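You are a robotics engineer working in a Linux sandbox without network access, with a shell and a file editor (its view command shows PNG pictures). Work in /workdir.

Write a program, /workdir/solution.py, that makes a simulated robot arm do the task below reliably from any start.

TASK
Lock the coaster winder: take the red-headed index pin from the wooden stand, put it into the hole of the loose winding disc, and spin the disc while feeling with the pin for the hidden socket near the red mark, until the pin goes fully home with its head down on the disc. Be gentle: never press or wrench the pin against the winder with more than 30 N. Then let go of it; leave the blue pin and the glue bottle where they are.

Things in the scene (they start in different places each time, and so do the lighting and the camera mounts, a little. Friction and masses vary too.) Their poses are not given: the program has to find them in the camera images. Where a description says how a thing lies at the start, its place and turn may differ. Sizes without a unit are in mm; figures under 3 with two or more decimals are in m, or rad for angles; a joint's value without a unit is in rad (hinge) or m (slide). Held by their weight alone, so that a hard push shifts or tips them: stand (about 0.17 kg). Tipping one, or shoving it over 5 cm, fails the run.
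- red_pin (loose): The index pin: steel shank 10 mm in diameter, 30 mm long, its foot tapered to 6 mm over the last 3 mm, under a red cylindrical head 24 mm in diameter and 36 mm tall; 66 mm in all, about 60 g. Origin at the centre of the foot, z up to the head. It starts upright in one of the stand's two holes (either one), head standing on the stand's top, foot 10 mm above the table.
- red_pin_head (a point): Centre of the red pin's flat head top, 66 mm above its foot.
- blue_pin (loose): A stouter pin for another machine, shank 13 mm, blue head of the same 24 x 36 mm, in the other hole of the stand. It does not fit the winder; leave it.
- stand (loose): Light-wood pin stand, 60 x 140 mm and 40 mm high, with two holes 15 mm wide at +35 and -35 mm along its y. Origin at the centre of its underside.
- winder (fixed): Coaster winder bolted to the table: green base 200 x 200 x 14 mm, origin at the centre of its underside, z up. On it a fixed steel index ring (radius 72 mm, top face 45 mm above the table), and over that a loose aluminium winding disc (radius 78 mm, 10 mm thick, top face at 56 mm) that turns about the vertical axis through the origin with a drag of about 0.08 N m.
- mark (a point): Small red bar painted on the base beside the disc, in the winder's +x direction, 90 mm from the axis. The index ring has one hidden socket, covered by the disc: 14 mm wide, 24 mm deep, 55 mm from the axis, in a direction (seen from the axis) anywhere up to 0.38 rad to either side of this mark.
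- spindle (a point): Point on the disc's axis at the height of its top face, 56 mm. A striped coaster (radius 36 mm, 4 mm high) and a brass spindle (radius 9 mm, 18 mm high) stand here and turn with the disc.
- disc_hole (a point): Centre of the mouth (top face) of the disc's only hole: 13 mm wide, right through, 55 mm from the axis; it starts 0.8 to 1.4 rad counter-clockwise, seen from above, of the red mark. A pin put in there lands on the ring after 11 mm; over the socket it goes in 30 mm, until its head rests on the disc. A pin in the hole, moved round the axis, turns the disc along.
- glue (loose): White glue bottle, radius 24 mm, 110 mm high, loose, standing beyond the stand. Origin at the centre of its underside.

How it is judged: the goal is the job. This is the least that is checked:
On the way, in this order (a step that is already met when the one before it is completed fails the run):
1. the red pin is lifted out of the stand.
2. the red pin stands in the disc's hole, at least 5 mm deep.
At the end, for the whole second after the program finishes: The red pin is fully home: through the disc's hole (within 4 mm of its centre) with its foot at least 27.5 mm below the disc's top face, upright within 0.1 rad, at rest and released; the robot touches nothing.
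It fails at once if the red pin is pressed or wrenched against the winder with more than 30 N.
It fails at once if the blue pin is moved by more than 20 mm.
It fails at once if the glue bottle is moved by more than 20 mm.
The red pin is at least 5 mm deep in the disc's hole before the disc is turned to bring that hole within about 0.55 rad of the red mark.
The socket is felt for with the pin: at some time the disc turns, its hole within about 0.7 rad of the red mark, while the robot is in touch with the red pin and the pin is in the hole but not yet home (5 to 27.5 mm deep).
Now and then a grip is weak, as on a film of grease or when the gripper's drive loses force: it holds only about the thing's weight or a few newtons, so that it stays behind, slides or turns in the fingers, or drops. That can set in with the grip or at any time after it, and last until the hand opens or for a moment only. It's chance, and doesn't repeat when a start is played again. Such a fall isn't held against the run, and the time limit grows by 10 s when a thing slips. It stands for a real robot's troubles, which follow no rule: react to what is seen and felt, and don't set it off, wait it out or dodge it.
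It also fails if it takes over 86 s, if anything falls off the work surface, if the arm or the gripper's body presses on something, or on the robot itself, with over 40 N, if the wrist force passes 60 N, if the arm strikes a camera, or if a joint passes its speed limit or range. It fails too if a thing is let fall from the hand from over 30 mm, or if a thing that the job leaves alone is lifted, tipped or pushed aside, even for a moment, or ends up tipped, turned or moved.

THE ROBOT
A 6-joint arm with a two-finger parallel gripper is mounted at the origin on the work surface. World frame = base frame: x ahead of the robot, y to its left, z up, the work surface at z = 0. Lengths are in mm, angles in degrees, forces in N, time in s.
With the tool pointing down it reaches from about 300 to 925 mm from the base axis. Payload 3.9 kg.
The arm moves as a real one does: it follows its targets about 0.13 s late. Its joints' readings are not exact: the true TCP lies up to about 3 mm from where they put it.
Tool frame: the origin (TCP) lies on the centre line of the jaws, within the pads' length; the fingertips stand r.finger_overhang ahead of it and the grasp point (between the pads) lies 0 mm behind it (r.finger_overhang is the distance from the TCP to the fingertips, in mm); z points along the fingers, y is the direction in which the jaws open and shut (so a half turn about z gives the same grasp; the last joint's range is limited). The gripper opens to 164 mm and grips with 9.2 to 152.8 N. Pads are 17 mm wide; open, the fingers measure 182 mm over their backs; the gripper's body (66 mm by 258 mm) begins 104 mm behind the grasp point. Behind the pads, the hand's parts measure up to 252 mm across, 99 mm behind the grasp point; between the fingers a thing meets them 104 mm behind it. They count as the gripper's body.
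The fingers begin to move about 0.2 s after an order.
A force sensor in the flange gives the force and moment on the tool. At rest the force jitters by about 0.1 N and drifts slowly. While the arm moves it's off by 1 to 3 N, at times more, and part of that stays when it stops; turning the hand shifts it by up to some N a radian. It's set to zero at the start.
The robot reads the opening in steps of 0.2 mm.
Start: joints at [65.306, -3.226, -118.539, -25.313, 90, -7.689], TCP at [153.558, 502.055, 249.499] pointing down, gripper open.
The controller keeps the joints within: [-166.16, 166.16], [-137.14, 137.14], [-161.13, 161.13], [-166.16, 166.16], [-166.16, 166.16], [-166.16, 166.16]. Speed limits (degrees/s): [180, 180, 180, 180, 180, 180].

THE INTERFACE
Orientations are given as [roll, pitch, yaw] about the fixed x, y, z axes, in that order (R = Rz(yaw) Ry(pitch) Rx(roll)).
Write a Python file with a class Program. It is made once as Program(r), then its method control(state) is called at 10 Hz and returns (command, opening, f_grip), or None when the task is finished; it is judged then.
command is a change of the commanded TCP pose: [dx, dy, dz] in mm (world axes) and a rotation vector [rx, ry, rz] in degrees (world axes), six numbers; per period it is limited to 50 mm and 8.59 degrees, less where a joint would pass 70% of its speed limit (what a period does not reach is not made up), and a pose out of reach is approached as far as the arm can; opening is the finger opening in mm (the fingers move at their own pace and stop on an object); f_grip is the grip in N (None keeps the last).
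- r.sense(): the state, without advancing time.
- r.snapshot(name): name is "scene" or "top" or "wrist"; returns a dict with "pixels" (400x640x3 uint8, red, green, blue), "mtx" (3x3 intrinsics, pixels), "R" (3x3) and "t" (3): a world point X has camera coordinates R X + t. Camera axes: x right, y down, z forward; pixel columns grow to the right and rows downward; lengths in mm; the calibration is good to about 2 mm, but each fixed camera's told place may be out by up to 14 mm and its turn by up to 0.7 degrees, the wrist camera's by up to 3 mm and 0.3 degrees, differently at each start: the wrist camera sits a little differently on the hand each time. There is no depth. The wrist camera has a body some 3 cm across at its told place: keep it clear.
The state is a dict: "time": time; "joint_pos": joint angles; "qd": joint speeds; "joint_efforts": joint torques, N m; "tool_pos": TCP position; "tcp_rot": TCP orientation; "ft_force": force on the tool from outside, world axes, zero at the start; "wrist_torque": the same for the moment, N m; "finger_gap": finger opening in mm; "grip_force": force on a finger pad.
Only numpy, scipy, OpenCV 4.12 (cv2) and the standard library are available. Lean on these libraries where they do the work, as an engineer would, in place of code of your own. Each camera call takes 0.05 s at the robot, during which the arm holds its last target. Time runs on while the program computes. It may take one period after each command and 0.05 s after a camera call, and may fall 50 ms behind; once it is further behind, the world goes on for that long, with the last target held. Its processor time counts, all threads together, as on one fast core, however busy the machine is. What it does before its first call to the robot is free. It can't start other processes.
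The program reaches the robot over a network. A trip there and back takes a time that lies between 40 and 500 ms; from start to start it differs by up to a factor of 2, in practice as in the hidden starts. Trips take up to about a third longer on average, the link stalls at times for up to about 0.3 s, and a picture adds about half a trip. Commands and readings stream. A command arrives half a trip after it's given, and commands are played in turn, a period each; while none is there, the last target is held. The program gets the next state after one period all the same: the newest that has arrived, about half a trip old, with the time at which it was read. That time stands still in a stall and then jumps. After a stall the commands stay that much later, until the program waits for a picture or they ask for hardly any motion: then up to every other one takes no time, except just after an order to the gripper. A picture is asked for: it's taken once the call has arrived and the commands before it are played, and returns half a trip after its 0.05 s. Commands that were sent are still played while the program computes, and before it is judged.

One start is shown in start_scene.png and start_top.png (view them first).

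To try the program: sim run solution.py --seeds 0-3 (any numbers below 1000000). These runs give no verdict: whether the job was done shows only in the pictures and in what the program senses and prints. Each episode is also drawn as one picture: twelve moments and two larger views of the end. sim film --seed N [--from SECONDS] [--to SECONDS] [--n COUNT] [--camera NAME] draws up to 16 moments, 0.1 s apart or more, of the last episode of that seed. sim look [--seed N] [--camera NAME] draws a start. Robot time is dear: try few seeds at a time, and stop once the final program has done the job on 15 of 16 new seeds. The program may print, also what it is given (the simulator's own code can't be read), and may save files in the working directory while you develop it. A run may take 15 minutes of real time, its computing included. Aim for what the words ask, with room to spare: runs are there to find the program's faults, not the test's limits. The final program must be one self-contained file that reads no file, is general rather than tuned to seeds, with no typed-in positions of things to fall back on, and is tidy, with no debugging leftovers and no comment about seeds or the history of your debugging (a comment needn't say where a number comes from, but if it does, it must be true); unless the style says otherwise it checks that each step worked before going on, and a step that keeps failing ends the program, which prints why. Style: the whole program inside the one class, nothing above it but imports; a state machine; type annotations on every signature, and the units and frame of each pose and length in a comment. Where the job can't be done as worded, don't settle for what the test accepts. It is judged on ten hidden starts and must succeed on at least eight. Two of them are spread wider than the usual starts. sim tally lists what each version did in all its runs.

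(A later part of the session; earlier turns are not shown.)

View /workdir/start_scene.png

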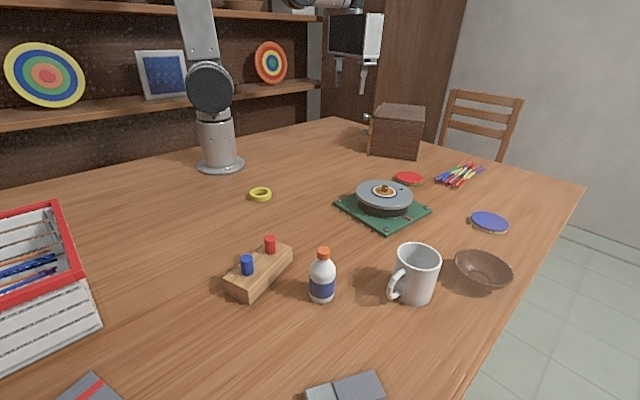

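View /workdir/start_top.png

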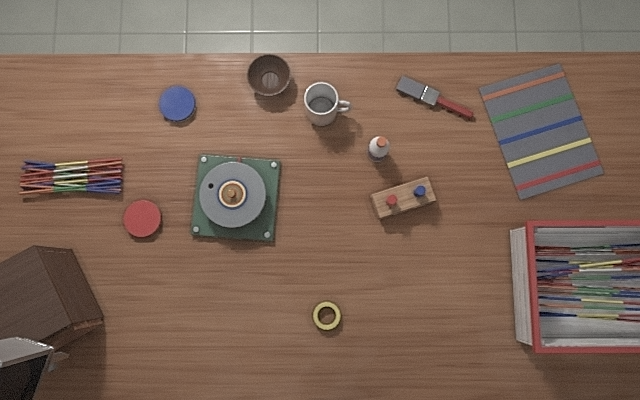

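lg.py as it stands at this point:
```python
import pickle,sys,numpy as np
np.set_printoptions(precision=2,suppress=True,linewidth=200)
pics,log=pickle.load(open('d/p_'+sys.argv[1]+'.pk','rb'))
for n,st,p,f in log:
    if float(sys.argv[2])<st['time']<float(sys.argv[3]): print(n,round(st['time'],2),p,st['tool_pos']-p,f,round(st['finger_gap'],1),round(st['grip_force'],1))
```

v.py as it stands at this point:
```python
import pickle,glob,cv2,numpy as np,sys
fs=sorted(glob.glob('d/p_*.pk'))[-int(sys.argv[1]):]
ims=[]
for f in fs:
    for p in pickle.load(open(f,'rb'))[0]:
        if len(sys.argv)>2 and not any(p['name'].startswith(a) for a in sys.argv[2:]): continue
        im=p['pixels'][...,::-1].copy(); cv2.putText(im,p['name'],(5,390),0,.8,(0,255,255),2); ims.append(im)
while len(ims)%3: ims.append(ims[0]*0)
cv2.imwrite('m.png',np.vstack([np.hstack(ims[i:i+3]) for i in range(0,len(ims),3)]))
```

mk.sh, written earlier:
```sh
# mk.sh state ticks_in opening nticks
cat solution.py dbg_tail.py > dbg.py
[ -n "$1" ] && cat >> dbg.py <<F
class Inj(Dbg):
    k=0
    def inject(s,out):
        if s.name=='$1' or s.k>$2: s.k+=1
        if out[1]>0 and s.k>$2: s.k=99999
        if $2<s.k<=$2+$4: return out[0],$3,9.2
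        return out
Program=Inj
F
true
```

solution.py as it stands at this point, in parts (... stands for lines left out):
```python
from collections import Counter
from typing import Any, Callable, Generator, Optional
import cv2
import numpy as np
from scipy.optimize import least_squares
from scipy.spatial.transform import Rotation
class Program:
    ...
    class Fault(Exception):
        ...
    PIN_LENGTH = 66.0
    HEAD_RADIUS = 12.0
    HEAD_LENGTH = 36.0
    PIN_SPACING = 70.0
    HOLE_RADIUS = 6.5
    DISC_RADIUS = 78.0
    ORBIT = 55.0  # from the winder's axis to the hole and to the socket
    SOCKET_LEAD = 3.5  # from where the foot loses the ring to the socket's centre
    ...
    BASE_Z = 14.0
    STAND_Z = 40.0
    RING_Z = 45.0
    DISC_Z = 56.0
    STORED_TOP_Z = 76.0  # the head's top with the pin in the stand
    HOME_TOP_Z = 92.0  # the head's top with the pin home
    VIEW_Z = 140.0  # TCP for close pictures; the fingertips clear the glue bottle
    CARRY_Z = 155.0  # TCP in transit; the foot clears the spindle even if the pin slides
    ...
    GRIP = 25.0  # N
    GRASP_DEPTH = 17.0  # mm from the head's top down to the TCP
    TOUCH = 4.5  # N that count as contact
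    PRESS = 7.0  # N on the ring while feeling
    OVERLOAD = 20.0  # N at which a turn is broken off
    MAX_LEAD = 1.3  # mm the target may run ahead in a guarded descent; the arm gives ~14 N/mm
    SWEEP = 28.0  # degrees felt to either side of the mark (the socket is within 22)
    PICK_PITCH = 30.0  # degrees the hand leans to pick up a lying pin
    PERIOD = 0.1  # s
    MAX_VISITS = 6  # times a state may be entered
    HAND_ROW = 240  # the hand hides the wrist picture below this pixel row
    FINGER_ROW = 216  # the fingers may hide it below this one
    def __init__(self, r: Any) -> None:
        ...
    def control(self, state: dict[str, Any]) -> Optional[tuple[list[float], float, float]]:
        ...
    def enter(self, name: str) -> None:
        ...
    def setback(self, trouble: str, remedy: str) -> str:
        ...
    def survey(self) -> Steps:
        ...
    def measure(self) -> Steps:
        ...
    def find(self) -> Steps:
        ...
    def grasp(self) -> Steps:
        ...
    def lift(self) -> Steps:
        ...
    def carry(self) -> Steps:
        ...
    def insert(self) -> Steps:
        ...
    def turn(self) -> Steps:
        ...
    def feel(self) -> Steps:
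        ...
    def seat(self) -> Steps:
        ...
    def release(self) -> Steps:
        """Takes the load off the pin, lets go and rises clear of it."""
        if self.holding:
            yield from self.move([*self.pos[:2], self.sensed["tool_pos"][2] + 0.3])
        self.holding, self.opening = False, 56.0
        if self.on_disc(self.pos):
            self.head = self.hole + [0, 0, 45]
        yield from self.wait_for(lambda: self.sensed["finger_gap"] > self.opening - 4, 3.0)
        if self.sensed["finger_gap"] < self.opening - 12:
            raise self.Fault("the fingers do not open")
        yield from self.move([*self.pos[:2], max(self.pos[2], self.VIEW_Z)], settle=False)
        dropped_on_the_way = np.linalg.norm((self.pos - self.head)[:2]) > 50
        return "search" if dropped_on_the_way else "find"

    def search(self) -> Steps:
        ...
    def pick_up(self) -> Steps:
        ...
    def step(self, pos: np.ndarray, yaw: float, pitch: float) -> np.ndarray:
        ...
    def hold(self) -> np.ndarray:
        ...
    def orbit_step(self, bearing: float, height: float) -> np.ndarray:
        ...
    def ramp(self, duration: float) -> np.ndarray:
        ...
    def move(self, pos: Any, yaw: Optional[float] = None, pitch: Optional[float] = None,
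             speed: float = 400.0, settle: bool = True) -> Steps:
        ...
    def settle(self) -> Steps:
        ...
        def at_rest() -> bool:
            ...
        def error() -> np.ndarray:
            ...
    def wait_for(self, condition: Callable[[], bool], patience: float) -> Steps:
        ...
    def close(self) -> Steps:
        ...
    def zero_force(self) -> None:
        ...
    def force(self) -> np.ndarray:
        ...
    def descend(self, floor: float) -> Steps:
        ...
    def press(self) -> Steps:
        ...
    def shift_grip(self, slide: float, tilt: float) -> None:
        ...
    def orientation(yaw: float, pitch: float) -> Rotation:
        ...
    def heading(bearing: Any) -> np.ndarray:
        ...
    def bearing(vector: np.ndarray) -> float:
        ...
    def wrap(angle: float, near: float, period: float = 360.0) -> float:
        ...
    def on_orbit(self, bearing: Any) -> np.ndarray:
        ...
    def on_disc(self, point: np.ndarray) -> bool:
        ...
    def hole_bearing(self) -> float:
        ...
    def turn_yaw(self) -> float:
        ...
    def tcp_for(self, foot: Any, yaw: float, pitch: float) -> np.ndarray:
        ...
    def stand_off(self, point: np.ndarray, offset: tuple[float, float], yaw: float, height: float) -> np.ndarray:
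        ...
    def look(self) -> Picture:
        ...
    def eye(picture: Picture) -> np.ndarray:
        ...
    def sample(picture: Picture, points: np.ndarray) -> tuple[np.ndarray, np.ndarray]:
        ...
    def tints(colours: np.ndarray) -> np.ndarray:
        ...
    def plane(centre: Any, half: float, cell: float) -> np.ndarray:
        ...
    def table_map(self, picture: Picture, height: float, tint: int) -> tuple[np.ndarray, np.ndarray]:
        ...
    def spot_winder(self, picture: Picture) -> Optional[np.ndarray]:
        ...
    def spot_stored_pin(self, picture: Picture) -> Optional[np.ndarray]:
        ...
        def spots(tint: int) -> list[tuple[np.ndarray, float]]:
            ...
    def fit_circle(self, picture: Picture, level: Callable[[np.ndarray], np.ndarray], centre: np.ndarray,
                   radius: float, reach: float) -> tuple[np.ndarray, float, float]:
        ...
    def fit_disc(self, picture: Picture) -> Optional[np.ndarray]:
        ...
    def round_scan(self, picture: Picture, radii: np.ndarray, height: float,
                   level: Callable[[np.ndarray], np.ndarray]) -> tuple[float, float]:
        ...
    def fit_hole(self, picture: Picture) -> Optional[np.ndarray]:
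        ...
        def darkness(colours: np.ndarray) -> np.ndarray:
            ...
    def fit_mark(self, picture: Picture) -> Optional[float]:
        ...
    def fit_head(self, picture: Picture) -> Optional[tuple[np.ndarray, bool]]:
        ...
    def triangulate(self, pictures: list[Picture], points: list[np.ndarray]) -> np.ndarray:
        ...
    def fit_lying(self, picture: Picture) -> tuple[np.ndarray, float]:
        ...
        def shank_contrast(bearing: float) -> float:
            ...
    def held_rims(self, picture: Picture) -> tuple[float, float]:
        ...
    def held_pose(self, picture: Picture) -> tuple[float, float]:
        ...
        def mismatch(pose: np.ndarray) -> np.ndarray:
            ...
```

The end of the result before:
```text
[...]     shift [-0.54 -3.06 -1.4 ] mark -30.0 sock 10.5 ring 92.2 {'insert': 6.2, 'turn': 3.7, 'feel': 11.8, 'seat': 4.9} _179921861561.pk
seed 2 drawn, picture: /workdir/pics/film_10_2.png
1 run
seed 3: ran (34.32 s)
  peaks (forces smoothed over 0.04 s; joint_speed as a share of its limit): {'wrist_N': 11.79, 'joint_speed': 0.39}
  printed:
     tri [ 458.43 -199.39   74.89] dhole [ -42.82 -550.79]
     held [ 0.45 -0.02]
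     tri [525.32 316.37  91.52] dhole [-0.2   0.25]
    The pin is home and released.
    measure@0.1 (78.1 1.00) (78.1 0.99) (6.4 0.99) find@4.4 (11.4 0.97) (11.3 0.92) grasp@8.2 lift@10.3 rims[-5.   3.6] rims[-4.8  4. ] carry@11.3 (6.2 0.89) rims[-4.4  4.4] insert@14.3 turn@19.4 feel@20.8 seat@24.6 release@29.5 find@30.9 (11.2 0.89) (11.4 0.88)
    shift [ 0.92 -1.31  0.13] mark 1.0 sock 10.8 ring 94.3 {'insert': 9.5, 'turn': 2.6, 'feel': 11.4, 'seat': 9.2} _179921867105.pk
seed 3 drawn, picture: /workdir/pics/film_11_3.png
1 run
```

```bash
cd /workdir; sim film --seed 2 --from 22 --to 46 --n 16; python3 lg.py 179921867105 22 26 | cut -c1-120;  python3 lg.py 179921861561 32 37; python3 v.py 2 find carry30 search
```

```text
picture: /workdir/pics/part_0_2.png
feel 22.06 [519.78 331.56  93.83] [0.92 0.39 0.38] [-2.23 -1.31 10.36] 23.4 25.0
feel 22.16 [519.78 331.56  93.87] [0.87 0.39 0.29] [-2.09 -1.23 10.62] 23.4 25.0
feel 22.26 [519.78 331.56  93.92] [0.91 0.37 0.28] [-1.92 -1.13 11.21] 23.4 25.0
feel 22.36 [519.78 331.56  93.96] [0.83 0.34 0.2 ] [-1.99 -1.09 10.59] 23.4 25.0
feel 22.46 [519.78 331.56  94.  ] [0.81 0.36 0.2 ] [-1.86 -0.64 10.17] 23.4 25.0
feel 22.55 [519.78 331.56  94.03] [0.81 0.34 0.17] [-1.23 -1.25  9.89] 23.4 25.0
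feel 22.65 [520.17 330.86  94.06] [0.4  1.01 0.16] [-1.3  -1.36  9.99] 23.4 25.0
feel 22.76 [520.54 330.15  94.08] [-0.02  1.73  0.12] [-0.99 -0.8   9.44] 23.4 25.0
feel 22.86 [520.9  329.44  94.08] [-0.22  2.18  0.13] [-0.59  1.19  7.4 ] 23.7 9.2
feel 22.96 [521.25 328.72  94.08] [-0.24  2.41  0.18] [-0.69  1.13  7.38] 23.7 9.2
feel 23.05 [521.59 328.    94.08] [-0.27  2.54  0.12] [-0.66  0.92  6.38] 23.7 9.2
feel 23.15 [521.93 327.27  94.07] [-0.17  2.57  0.19] [-0.84  1.2   5.39] 23.7 9.2
feel 23.25 [522.25 326.53  94.06] [-0.13  2.59  0.19] [-0.72  1.49  5.82] 23.9 7.3
feel 23.35 [522.55 325.8   94.05] [-0.14  2.56  0.17] [-0.56  0.75  6.05] 23.9 7.2
feel 23.45 [522.85 325.05  94.04] [-0.08  2.6   0.23] [-0.72  1.54  5.82] 23.9 7.2
feel 23.56 [523.14 324.31  94.04] [-0.05  2.55  0.19] [-0.71  1.79  6.41] 23.9 7.2
feel 23.66 [523.42 323.56  94.03] [-0.05  2.54  0.17] [-0.17  1.51  6.86] 23.9 7.2
feel 23.76 [523.68 322.8   94.03] [-0.01  2.56  0.18] [-0.46  1.8   6.78] 23.9 7.2
feel 23.86 [523.94 322.04  94.03] [0.02 2.56 0.2 ] [-0.39  1.99  6.63] 23.9 7.2
feel 23.96 [524.18 321.28  94.03] [0.02 2.55 0.16] [-0.28  1.52  6.74] 23.9 7.2
feel 24.06 [524.42 320.52  94.02] [0.05 2.55 0.15] [0.06 1.48 6.12] 23.9 7.2
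feel 24.16 [524.64 319.75  94.01] [0.09 2.52 0.15] [-0.16  1.08  5.45] 23.9 7.2
feel 24.25 [524.85 318.98  93.99] [0.01 2.58 0.08] [-0.    1.61  5.33] 23.9 7.2
feel 24.36 [525.05 318.2   93.96] [-0.1   2.34 -0.11] [0.59 0.84 2.71] 23.9 7.2
feel 24.45 [525.23 317.42  93.9 ] [-0.6   2.08 -0.57] [ 1.43 -0.34 -0.61] 23.9 7.2
seat 24.56 [525.52 316.12  94.76] [-0.69  2.46 -1.32] [ 1.52  0.56 -0.77] 23.9 7.2
seat 24.66 [525.52 316.12  94.76] [-0.55  1.65 -1.24] [ 1.04  0.55 -0.97] 23.9 7.2
seat 24.76 [525.52 316.12  94.76] [-0.13  0.71 -0.61] [ 0.94 -0.6  -0.85] 23.9 7.2
seat 24.86 [525.52 316.12  94.76] [ 0.17  0.2  -0.04] [ 1.1   0.28 -1.57] 23.9 7.2
seat 24.96 [525.52 316.12  94.16] [0.08 0.04 0.61] [ 0.99 -0.06 -1.09] 23.9 7.2
seat 25.06 [525.52 316.12  93.56] [0.1  0.04 1.26] [ 1.1   0.64 -1.29] 23.9 7.2
seat 25.16 [525.52 316.12  93.39] [-0.01 -0.02  1.31] [ 1.21  0.36 -0.67] 23.9 7.2
seat 25.25 [525.52 316.12  93.32] [ 0.06 -0.01  1.31] [ 1.56  0.42 -0.42] 23.9 7.2
seat 25.35 [525.52 316.12  92.82] [ 0.04 -0.04  1.31] [ 1.21 -0.13 -0.46] 23.9 7.2
seat 25.46 [525.52 316.12  92.46] [ 0.1  -0.02  1.31] [ 1.03  0.09 -0.28] 23.9 7.2
seat 25.56 [525.52 316.12  91.97] [ 0.03 -0.02  1.31] [ 1.44  0.03 -0.3 ] 23.9 7.2
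seat 25.65 [525.52 316.12  91.54] [ 0.05 -0.01  1.31] [ 1.14 -0.05 -0.15] 23.9 7.2
seat 25.76 [525.52 316.12  91.02] [ 0.04 -0.04  1.31] [1.06 0.13 0.39] 23.9 7.2
seat 25.86 [525.52 316.12  90.56] [0.04 0.01 1.31] [ 1.65 -0.4   0.06] 23.9 7.2
seat 25.96 [525.52 316.12  90.05] [ 0.04 -0.01  1.31] [ 1.21 -0.51 -0.34] 23.9 7.2
insert 32.02 [542.69 124.21 152.4 ] [ 0.34 -2.74  1.75] [ 0.73  1.15 -1.91] 23.4 24.8
insert 32.12 [541.36 131.56 146.2 ] [  1.83 -10.23   8.18] [ 0.96  0.19 -2.17] 23.4 24.8
insert 32.22 [539.77 140.34 138.8 ] [  3.08 -17.78  14.39] [ 0.88  0.32 -1.05] 23.4 24.8
insert 32.32 [538.44 147.69 132.6 ] [  4.22 -20.58  17.2 ] [ 1.33  0.32 -0.87] 23.4 24.8
insert 32.42 [537.88 150.77 130.  ] [  3.36 -16.04  13.48] [ 0.58  0.81 -0.96] 23.4 24.8
insert 32.52 [537.88 150.77 127.34] [ 1.71 -8.2   9.54] [ 0.73  1.77 -1.62] 23.4 24.8
insert 32.62 [537.88 150.77 121.5 ] [ 0.55 -2.79 10.83] [ 0.34  1.32 -1.67] 23.4 24.8
insert 32.72 [537.88 150.77 115.66] [ 0.24 -0.67 13.56] [ 0.64  1.58 -0.82] 23.4 24.8
insert 32.82 [537.88 150.77 113.  ] [ 0.35 -0.26 11.95] [ 0.82  1.06 -1.15] 23.4 24.8
insert 32.92 [537.88 150.77 113.  ] [ 0.17 -0.16  6.39] [-0.12  0.71 -1.63] 23.4 24.8
insert 33.02 [537.88 150.77 113.  ] [-0.03 -0.1   2.1 ] [ 0.63  1.03 -1.68] 23.4 24.8
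insert 33.12 [537.88 150.77 113.  ] [-0.02 -0.12  0.44] [ 0.5   1.06 -1.74] 23.4 24.8
insert 33.22 [537.88 150.77 112.4 ] [ 0.14 -0.13  0.76] [0. 0. 0.] 23.4 24.8
insert 33.32 [537.88 150.77 111.8 ] [ 0.17 -0.08  1.31] [ 0.01  0.14 -0.05] 23.4 24.8
insert 33.42 [537.88 150.77 111.33] [ 0.13 -0.05  1.46] [ 0.31 -0.25  0.05] 23.4 24.8
insert 33.52 [537.88 150.77 110.78] [ 0.1  -0.03  1.46] [ 0.25 -0.    0.06] 23.4 24.8
insert 33.62 [537.88 150.77 110.21] [ 0.07 -0.02  1.46] [0.01 0.13 0.34] 23.4 24.8
insert 33.72 [537.88 150.77 109.68] [0.05 0.01 1.46] [ 0.06 -0.08  0.32] 23.4 24.8
insert 33.82 [537.88 150.77 109.12] [0.04 0.   1.46] [ 0.37  0.03 -0.06] 23.4 24.8
insert 33.92 [537.88 150.77 108.56] [ 0.03 -0.01  1.46] [ 0.08 -0.35  0.02] 23.4 24.8
insert 34.02 [537.88 150.77 108.02] [ 0.03 -0.    1.46] [ 0.55 -0.48  0.23] 23.4 24.8
insert 34.12 [537.88 150.77 107.48] [0.03 0.01 1.46] [ 0.7  -0.01  0.14] 23.4 24.8
insert 34.22 [537.88 150.77 106.91] [ 0.06 -0.04  1.46] [ 0.78  0.14 -0.26] 23.4 24.8
insert 34.32 [537.88 150.77 106.36] [ 0.04 -0.01  1.46] [ 0.84 -0.07  0.07] 23.4 24.8
insert 34.42 [537.88 150.77 105.84] [ 0.05 -0.01  1.46] [ 0.22  0.34 -0.15] 23.4 24.8
insert 34.52 [537.88 150.77 105.26] [ 0.07 -0.01  1.46] [ 0.96 -0.09 -0.18] 23.4 24.8
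insert 34.62 [537.88 150.77 104.72] [ 0.04 -0.02  1.46] [ 0.29  0.2  -0.19] 23.4 24.8
insert 34.72 [537.88 150.77 104.2 ] [0.07 0.   1.46] [ 0.34 -0.08 -0.37] 23.4 24.8
insert 34.82 [537.88 150.77 103.61] [0.04 0.01 1.46] [ 0.31 -0.19 -0.23] 23.4 24.8
insert 34.92 [537.88 150.77 103.1 ] [ 0.08 -0.    1.46] [ 0.24 -0.13 -0.23] 23.4 24.8
insert 35.02 [537.88 150.77 102.53] [0.05 0.   1.46] [-0.12 -0.16 -0.25] 23.4 24.8
insert 35.12 [537.88 150.77 101.99] [ 0.03 -0.02  1.46] [-0.32 -0.38  0.07] 23.4 24.8
insert 35.22 [537.88 150.77 101.45] [ 0.03 -0.01  1.46] [ 0.25 -0.65  0.33] 23.4 24.8
insert 35.32 [537.88 150.77 100.87] [ 0.01 -0.03  1.46] [ 0.43 -0.31  0.25] 23.4 24.8
insert 35.42 [537.88 150.77 100.37] [ 0.06 -0.02  1.46] [-0.35 -0.68  0.06] 23.4 24.8
insert 35.52 [537.88 150.77  99.77] [ 0.01 -0.    1.46] [-0.26 -0.74  0.31] 23.4 24.8
insert 35.62 [537.88 150.77  99.25] [ 0.03 -0.04  1.46] [ 0.08 -0.65 -0.16] 23.4 24.8
insert 35.72 [537.88 150.77  98.68] [ 0.02 -0.01  1.46] [ 0.03 -0.89 -0.03] 23.4 24.8
insert 35.82 [537.88 150.77  98.15] [ 0.03 -0.    1.46] [-0.06 -0.51  0.5 ] 23.4 24.8
insert 35.92 [537.88 150.77  97.6 ] [ 0.03 -0.01  1.46] [-0.07 -0.48  0.15] 23.4 24.8
insert 36.02 [537.88 150.77  97.04] [ 0.02 -0.02  1.46] [-0.15 -0.32  0.34] 23.4 24.8
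insert 36.12 [537.88 150.77  96.49] [-0.02  0.03  1.46] [-0.51 -0.19  0.47] 23.4 24.8
insert 36.22 [537.88 150.77  95.95] [0.05 0.   1.46] [-0.46 -0.54  0.08] 23.4 24.8
insert 36.32 [537.88 150.77  95.4 ] [0.03 0.   1.46] [-0.64 -0.28  0.45] 23.4 24.8
insert 36.42 [537.88 150.77  94.85] [ 0.05 -0.02  1.46] [-1.11 -0.81  0.6 ] 23.4 24.8
insert 36.52 [537.88 150.77  95.32] [ 0.14 -0.02  0.56] [-2.39 -1.23  5.61] 23.4 24.7
release 36.62 [537.88 150.77  96.02] [ 0.32  0.1  -0.3 ] [-5.43 -2.59 12.66] 23.4 24.7
release 36.72 [537.88 150.77  96.02] [ 0.34  0.11 -0.29] [-5.45 -2.66 12.87] 23.4 24.7
release 36.82 [537.88 150.77  96.02] [ 0.35  0.13 -0.27] [-5.41 -2.74 12.8 ] 23.4 24.7
release 36.92 [537.88 150.77  96.02] [ 0.28  0.21 -0.26] [-4.25 -2.59 11.9 ] 23.4 24.7
```

View /workdir/pics/part_0_2.png

View /workdir/m.png

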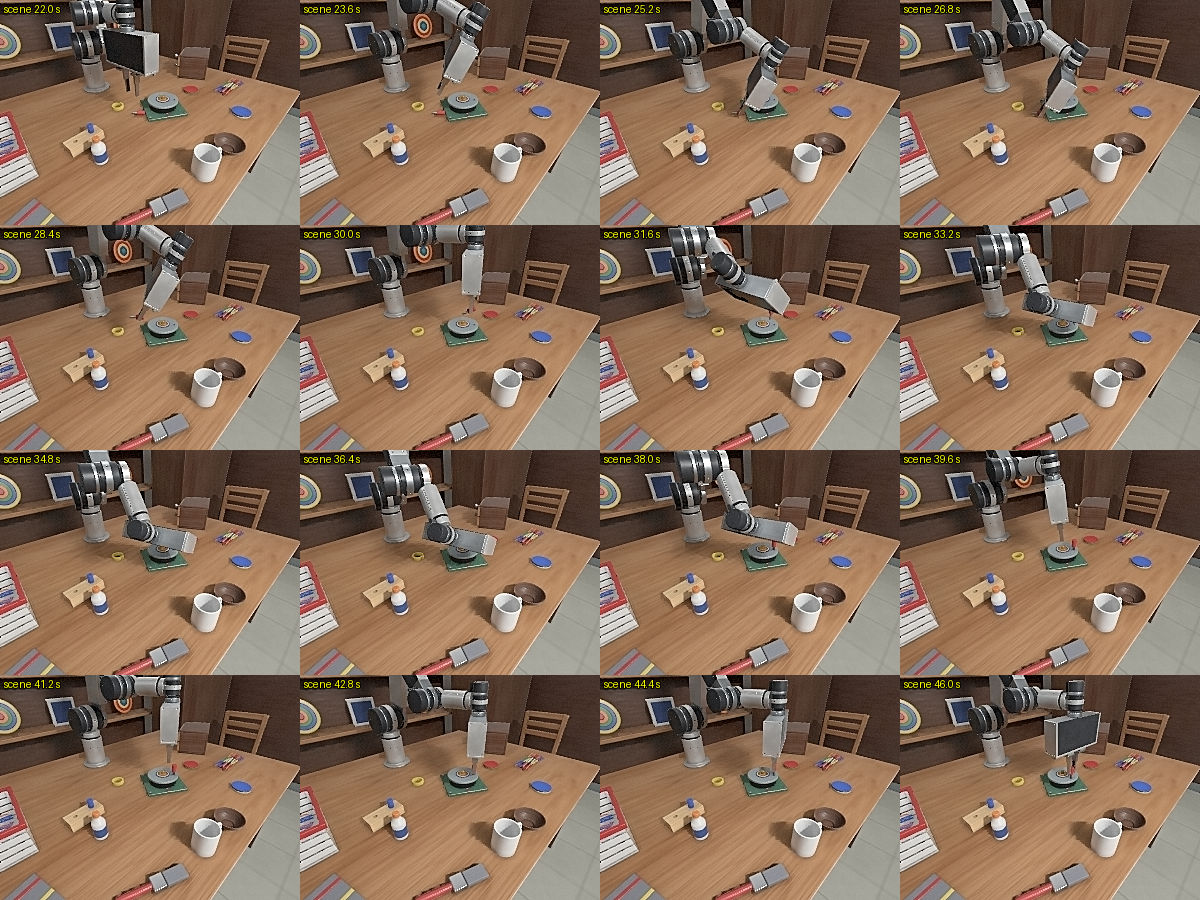

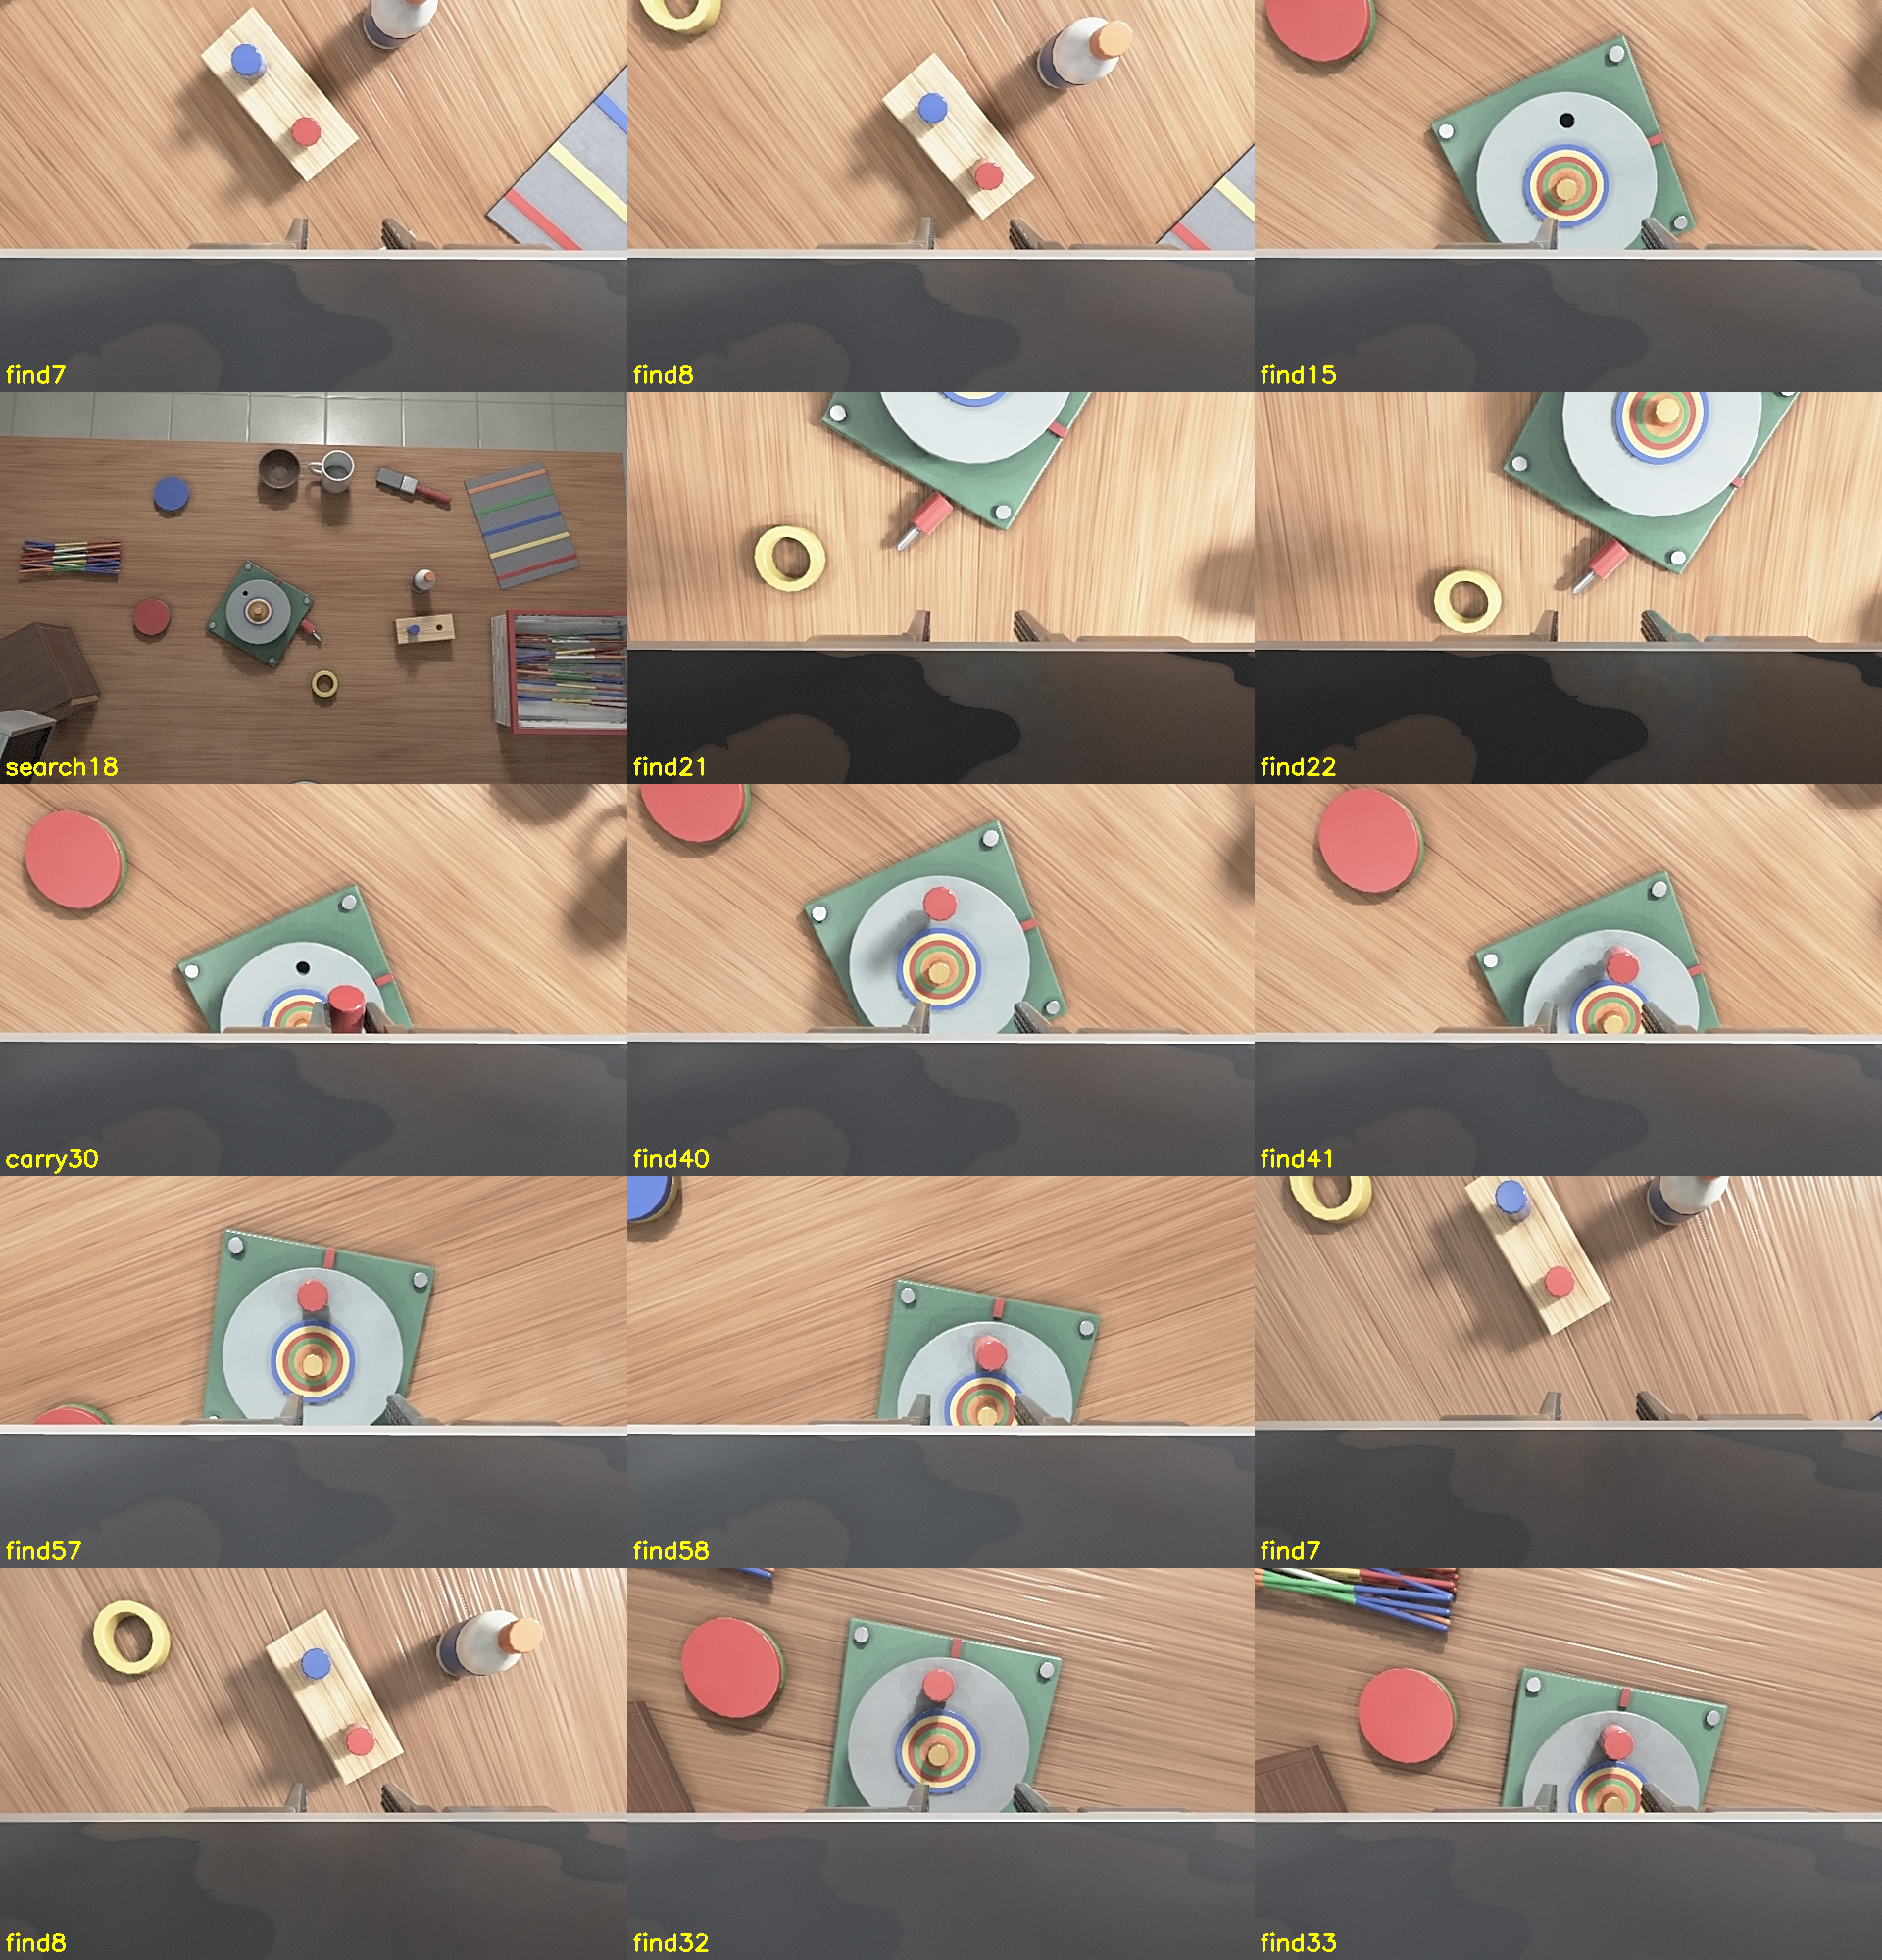

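```bash
cd /workdir; sed -i 's/self.sensed\["tool_pos"\]\[2\] + 0.3\])/self.sensed["tool_pos"][2] + 0.7])/' solution.py; bash mk.sh feel 18 24.0 999; sim run dbg.py --seeds 4; bash mk.sh; sim run dbg.py --seeds 100-105
```

```text
seed 4: ran (37.26 s, 0.09 s of it while the program computed)
  peaks (forces smoothed over 0.04 s; joint_speed as a share of its limit): {'wrist_N': 9.86, 'joint_speed': 0.39}
  printed:
     tri [ 537.02 -384.16   74.63] dhole [ -78.38 -491.57]
     held [0.82 0.12]
    32.2 s, seat: the head was not felt to reach the disc; going on with 'release'.
     tri [614.6   42.21  90.96] dhole [-0.92  0.71]
    The pin is home and released.
    measure@0.1 (77.3 0.99) (77.4 0.99) (6.3 1.00) find@5.2 (11.5 0.92) (11.5 0.94) grasp@8.6 lift@10.7 rims[-4.8  4. ] rims[-4.8  5. ] carry@11.7 (6.1 0.86) rims[-4.2  4.4] insert@14.5 turn@19.5 feel@21.3 seat@27.1 release@32.2 find@33.8 (11.4 0.92) (11.5 0.92)
    shift [ 0.81  0.04 -2.92] mark -30.0 sock -6.7 ring 93.8 {'insert': 9.6, 'turn': 4.4, 'feel': 9.8, 'seat': 4.8} _179921876327.pk
seed 4 drawn, picture: /workdir/pics/film_12_4.png
1 run
seed 100: ran (37.48 s)
  peaks (forces smoothed over 0.04 s; joint_speed as a share of its limit): {'wrist_N': 12.33, 'joint_speed': 0.39}
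  printed:
     tri [ 544.15 -300.17   74.08] dhole [ -71.98 -427.52]
     held [ 1.67 -1.42]
     tri [626.24  60.69  94.52] dhole [-0.52 -0.12]
    The pin is home and released.
    measure@0.1 (78.0 1.00) (77.9 0.96) (6.4 1.00) find@5.2 (11.3 0.96) (11.4 0.92) grasp@8.5 lift@10.6 rims[-4.4  4.2] rims[-3.8  4.4] carry@11.6 (5.7 0.96) rims[-3.6  4.4] insert@14.2 turn@19.5 feel@21.8 seat@26.6 release@32.2 find@33.9 (11.1 0.94) (11.5 0.78)
    shift [ 0.59 -2.58 -0.8 ] mark -33.0 sock 4.4 ring 94.0 {'insert': 10.6, 'turn': 5.6, 'feel': 11.4, 'seat': 7.2} _179921882218.pk
seed 101: ran (34.88 s, 0.06 s of it while the program computed)
  peaks (forces smoothed over 0.04 s; joint_speed as a share of its limit): {'wrist_N': 11.16, 'joint_speed': 0.39}
  printed:
     tri [ 546.19 -197.72   74.37] dhole [ -66.01 -464.04]
     held [ 1.   -0.91]
     tri [632.55 238.26  89.99] dhole [-0.73  0.09]
    The pin is home and released.
    measure@0.1 (78.1 1.00) (78.1 0.97) (6.3 1.00) find@5.1 (11.4 1.00) (11.4 0.97) grasp@8.3 lift@10.5 rims[-5.   3.8] rims[-4.8  3.8] carry@11.5 (5.9 0.82) rims[-4.   4.4] insert@14.2 turn@19.3 feel@20.7 seat@23.5 release@30.0 find@31.4 (11.4 0.99) (11.3 0.89)
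    shift [ 0.36 -2.64 -0.07] mark -1.0 sock 19.2 ring 94.0 {'insert': 9.5, 'turn': 2.5, 'feel': 11.2, 'seat': 7.2} _179921881672.pk
seed 102: ran (41.67 s)
  peaks (forces smoothed over 0.04 s; joint_speed as a share of its limit): {'wrist_N': 11.1, 'joint_speed': 0.4}
  printed:
     tri [ 494.38 -196.8    75.35] dhole [   4.33 -467.3 ]
    10.6 s, lift: the pin slipped out of the fingers; going on with 'release'.
     tri [ 493.94 -196.6    74.93] dhole [   3.88 -467.1 ]
     held [ 0.5  -1.58]
     tri [507.55 209.69  92.79] dhole [-0.62  0.27]
    The pin is home and released.
    measure@0.1 (77.2 0.97) (77.3 0.99) (6.3 1.00) find@4.5 (11.3 0.97) (11.4 0.99) grasp@7.8 lift@9.9 rims[-5.   3.2] release@10.6 find@11.8 (11.4 0.99) (11.4 0.97) grasp@13.8 lift@15.9 rims[-4.8  3.4] rims[-4.6  3.8] carry@16.9 (6.2 0.96) rims[-3.6  3.8] insert@19.6 turn@24.7 feel@26.6 seat@31.9 release@36.6 find@38.2 (11.1 0.90) (11.4 0.82)
    shift [ 0.47  0.89 -3.03] mark -18.0 sock -0.9 ring 94.0 {'insert': 10.1, 'turn': 3.4, 'feel': 11.7, 'seat': 8.0} _179921883832.pk
seed 103: stopped at 96.01 s: out of time (96.01 s, 0.1 s of it while the program computed)
  peaks (forces smoothed over 0.04 s; joint_speed as a share of its limit): {'wrist_N': 13.74, 'joint_speed': 0.42}
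  printed:
     tri [ 429.93 -281.48   75.85] dhole [ -28.52 -355.31]
     held [ 3.25 -1.15]
    38.0 s, insert: the pin lands on the disc beside the hole; going on with 'carry'.
     held [ 1.7  -1.29]
    67.0 s, insert: the pin lands on the disc beside the hole; going on with 'carry'.
     held [ 3.64 -0.74]
    measure@0.1 (77.7 1.00) (77.8 0.99) (6.4 0.99) find@5.0 (11.3 0.92) (11.4 0.93) grasp@7.9 lift@10.1 rims[-5.   3.2] rims[-5.   2.2] carry@11.1 (6.3 1.00) rims[-3.2  4.8] insert@13.6 carry@38.0 (6.3 0.99) rims[-3.6  4.4] insert@39.4 carry@67.0 (6.3 1.00) rims[-3.2  5. ] insert@68.4
    shift [-1.13 -2.41 -1.61] mark 14.0 sock 71.5 ring 0.0 {'insert': 14.8} _179921890568.pk
    measure@0.1 (77.7 1.00) (77.8 0.99) (6.4 0.99) find@5.0 (11.3 0.92) (11.4 0.93) grasp@7.9 lift@10.1 rims[-5.   3.2] rims[-5.   2.2] carry@11.1 (6.3 1.00) rims[-3.2  4.8] insert@13.6 carry@38.0 (6.3 0.99) rims[-3.6  4.4] insert@39.4 carry@67.0 (6.3 1.00) rims[-3.2  5. ] insert@68.4
    shift [-1.13 -2.41 -1.61] mark 14.0 sock 71.5 ring 0.0 {'insert': 14.8} _179921890943.pk
    measure@0.1 (77.7 1.00) (77.8 0.99) (6.4 0.99) find@5.0 (11.3 0.92) (11.4 0.93) grasp@7.9 lift@10.1 rims[-5.   3.2] rims[-5.   2.2] carry@11.1 (6.3 1.00) rims[-3.2  4.8] insert@13.6 carry@38.0 (6.3 0.99) rims[-3.6  4.4] insert@39.4 carry@67.0 (6.3 1.00) rims[-3.2  5. ] insert@68.4
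    shift [-1.13 -2.41 -1.61] mark 14.0 sock 71.5 ring 0.0 {'insert': 14.8} _179921891359.pk
    91.1 s, insert: the pin lands on the disc beside the hole; going on with 'carry'.
    measure@0.1 (77.7 1.00) (77.8 0.99) (6.4 0.99) find@5.0 (11.3 0.92) (11.4 0.93) grasp@7.9 lift@10.1 rims[-5.   3.2] rims[-5.   2.2] carry@11.1 (6.3 1.00) rims[-3.2  4.8] insert@13.6 carry@38.0 (6.3 0.99) rims[-3.6  4.4] insert@39.4 carry@67.0 (6.3 1.00) rims[-3.2  5. ] insert@68.4 carry@91.1
    shift [-1.13 -2.41 -1.61] mark 14.0 sock 71.5 ring 0.0 {'insert': 14.8} _179921891709.pk
     held [ 3.25 -1.12]
    measure@0.1 (77.7 1.00) (77.8 0.99) (6.4 0.99) find@5.0 (11.3 0.92) (11.4 0.93) grasp@7.9 lift@10.1 rims[-5.   3.2] rims[-5.   2.2] carry@11.1 (6.3 1.00) rims[-3.2  4.8] insert@13.6 carry@38.0 (6.3 0.99) rims[-3.6  4.4] insert@39.4 carry@67.0 (6.3 1.00) rims[-3.2  5. ] insert@68.4 carry@91.1 (6.2 1.00) rims[-3.2  4.8] insert@92.5
    shift [-1.13 -2.41 -1.61] mark 14.0 sock 69.0 ring 0.0 {'insert': 14.8} _179921892005.pk
    measure@0.1 (77.7 1.00) (77.8 0.99) (6.4 0.99) find@5.0 (11.3 0.92) (11.4 0.93) grasp@7.9 lift@10.1 rims[-5.   3.2] rims[-5.   2.2] carry@11.1 (6.3 1.00) rims[-3.2  4.8] insert@13.6 carry@38.0 (6.3 0.99) rims[-3.6  4.4] insert@39.4 carry@67.0 (6.3 1.00) rims[-3.2  5. ] insert@68.4 carry@91.1 (6.2 1.00) rims[-3.2  4.8] insert@92.5
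    shift [-1.13 -2.41 -1.61] mark 14.0 sock 69.0 ring 0.0 {'insert': 14.8} _179921892278.pk
seed 104: ran (43.57 s)
  peaks (forces smoothed over 0.04 s; joint_speed as a share of its limit): {'wrist_N': 12.15, 'joint_speed': 0.39}
  printed:
     tri [ 533.05 -279.73   74.96] dhole [ -71.53 -481.7 ]
    11.3 s, lift: the pin slipped out of the fingers; going on with 'release'.
     tri [ 532.94 -279.55   74.44] dhole [ -71.64 -481.52]
     held [-0.51 -1.02]
     tri [609.74 157.93  91.49] dhole [-0.54  0.32]
    The pin is home and released.
    measure@0.1 (78.1 1.00) (78.1 0.97) (6.4 1.00) find@5.0 (11.4 0.99) (11.4 0.99) grasp@8.4 lift@10.5 rims[-5.   3.4] release@11.3 find@12.5 (11.4 0.96) (11.4 0.99) grasp@14.5 lift@16.7 rims[-5.   3.4] rims[-4.8  3.4] carry@17.7 (6.0 0.85) rims[-4.4  4. ] insert@20.6 turn@26.7 feel@28.3 seat@32.4 release@38.4 find@39.9 (11.2 1.00) (11.3 0.92)
    shift [ 0.88 -2.24 -0.15] mark -28.0 sock 11.2 ring 93.9 {'insert': 8.8, 'turn': 3.2, 'feel': 12.3, 'seat': 7.5} _179921889362.pk
seed 105: ran (37.84 s)
  peaks (forces smoothed over 0.04 s; joint_speed as a share of its limit): {'wrist_N': 11.08, 'joint_speed': 0.39}
  printed:
     tri [ 586.96 -244.61   75.98] dhole [ -26.55 -450.53]
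     held [-1.66 -0.97]
     tri [632.02 143.52  90.57] dhole [-1.18  0.19]
    The pin is home and released.
    measure@0.1 (78.0 0.97) (78.0 1.00) (6.3 1.00) find@4.9 (11.6 0.96) (11.5 0.99) grasp@8.1 lift@10.2 rims[-5.   3.6] rims[-4.8  3.8] carry@11.5 (6.1 0.86) rims[-4.6  3.6] insert@14.2 turn@19.3 feel@20.8 seat@27.5 release@32.8 find@34.4 (11.5 1.00) (11.6 0.89)
    shift [-1.83 -0.34 -0.12] mark -5.0 sock -14.2 ring 94.0 {'insert': 10.0, 'turn': 2.6, 'feel': 11.5, 'seat': 8.8} _179921887950.pk
seed 100 drawn, picture: /workdir/pics/film_18_100.png
seed 101 drawn, picture: /workdir/pics/film_18_101.png
seed 102 drawn, picture: /workdir/pics/film_18_102.png
seed 103 drawn, picture: /workdir/pics/film_18_103.png
seed 104 drawn, picture: /workdir/pics/film_18_104.png
seed 105 drawn, picture: /workdir/pics/film_18_105.png
6 run
```

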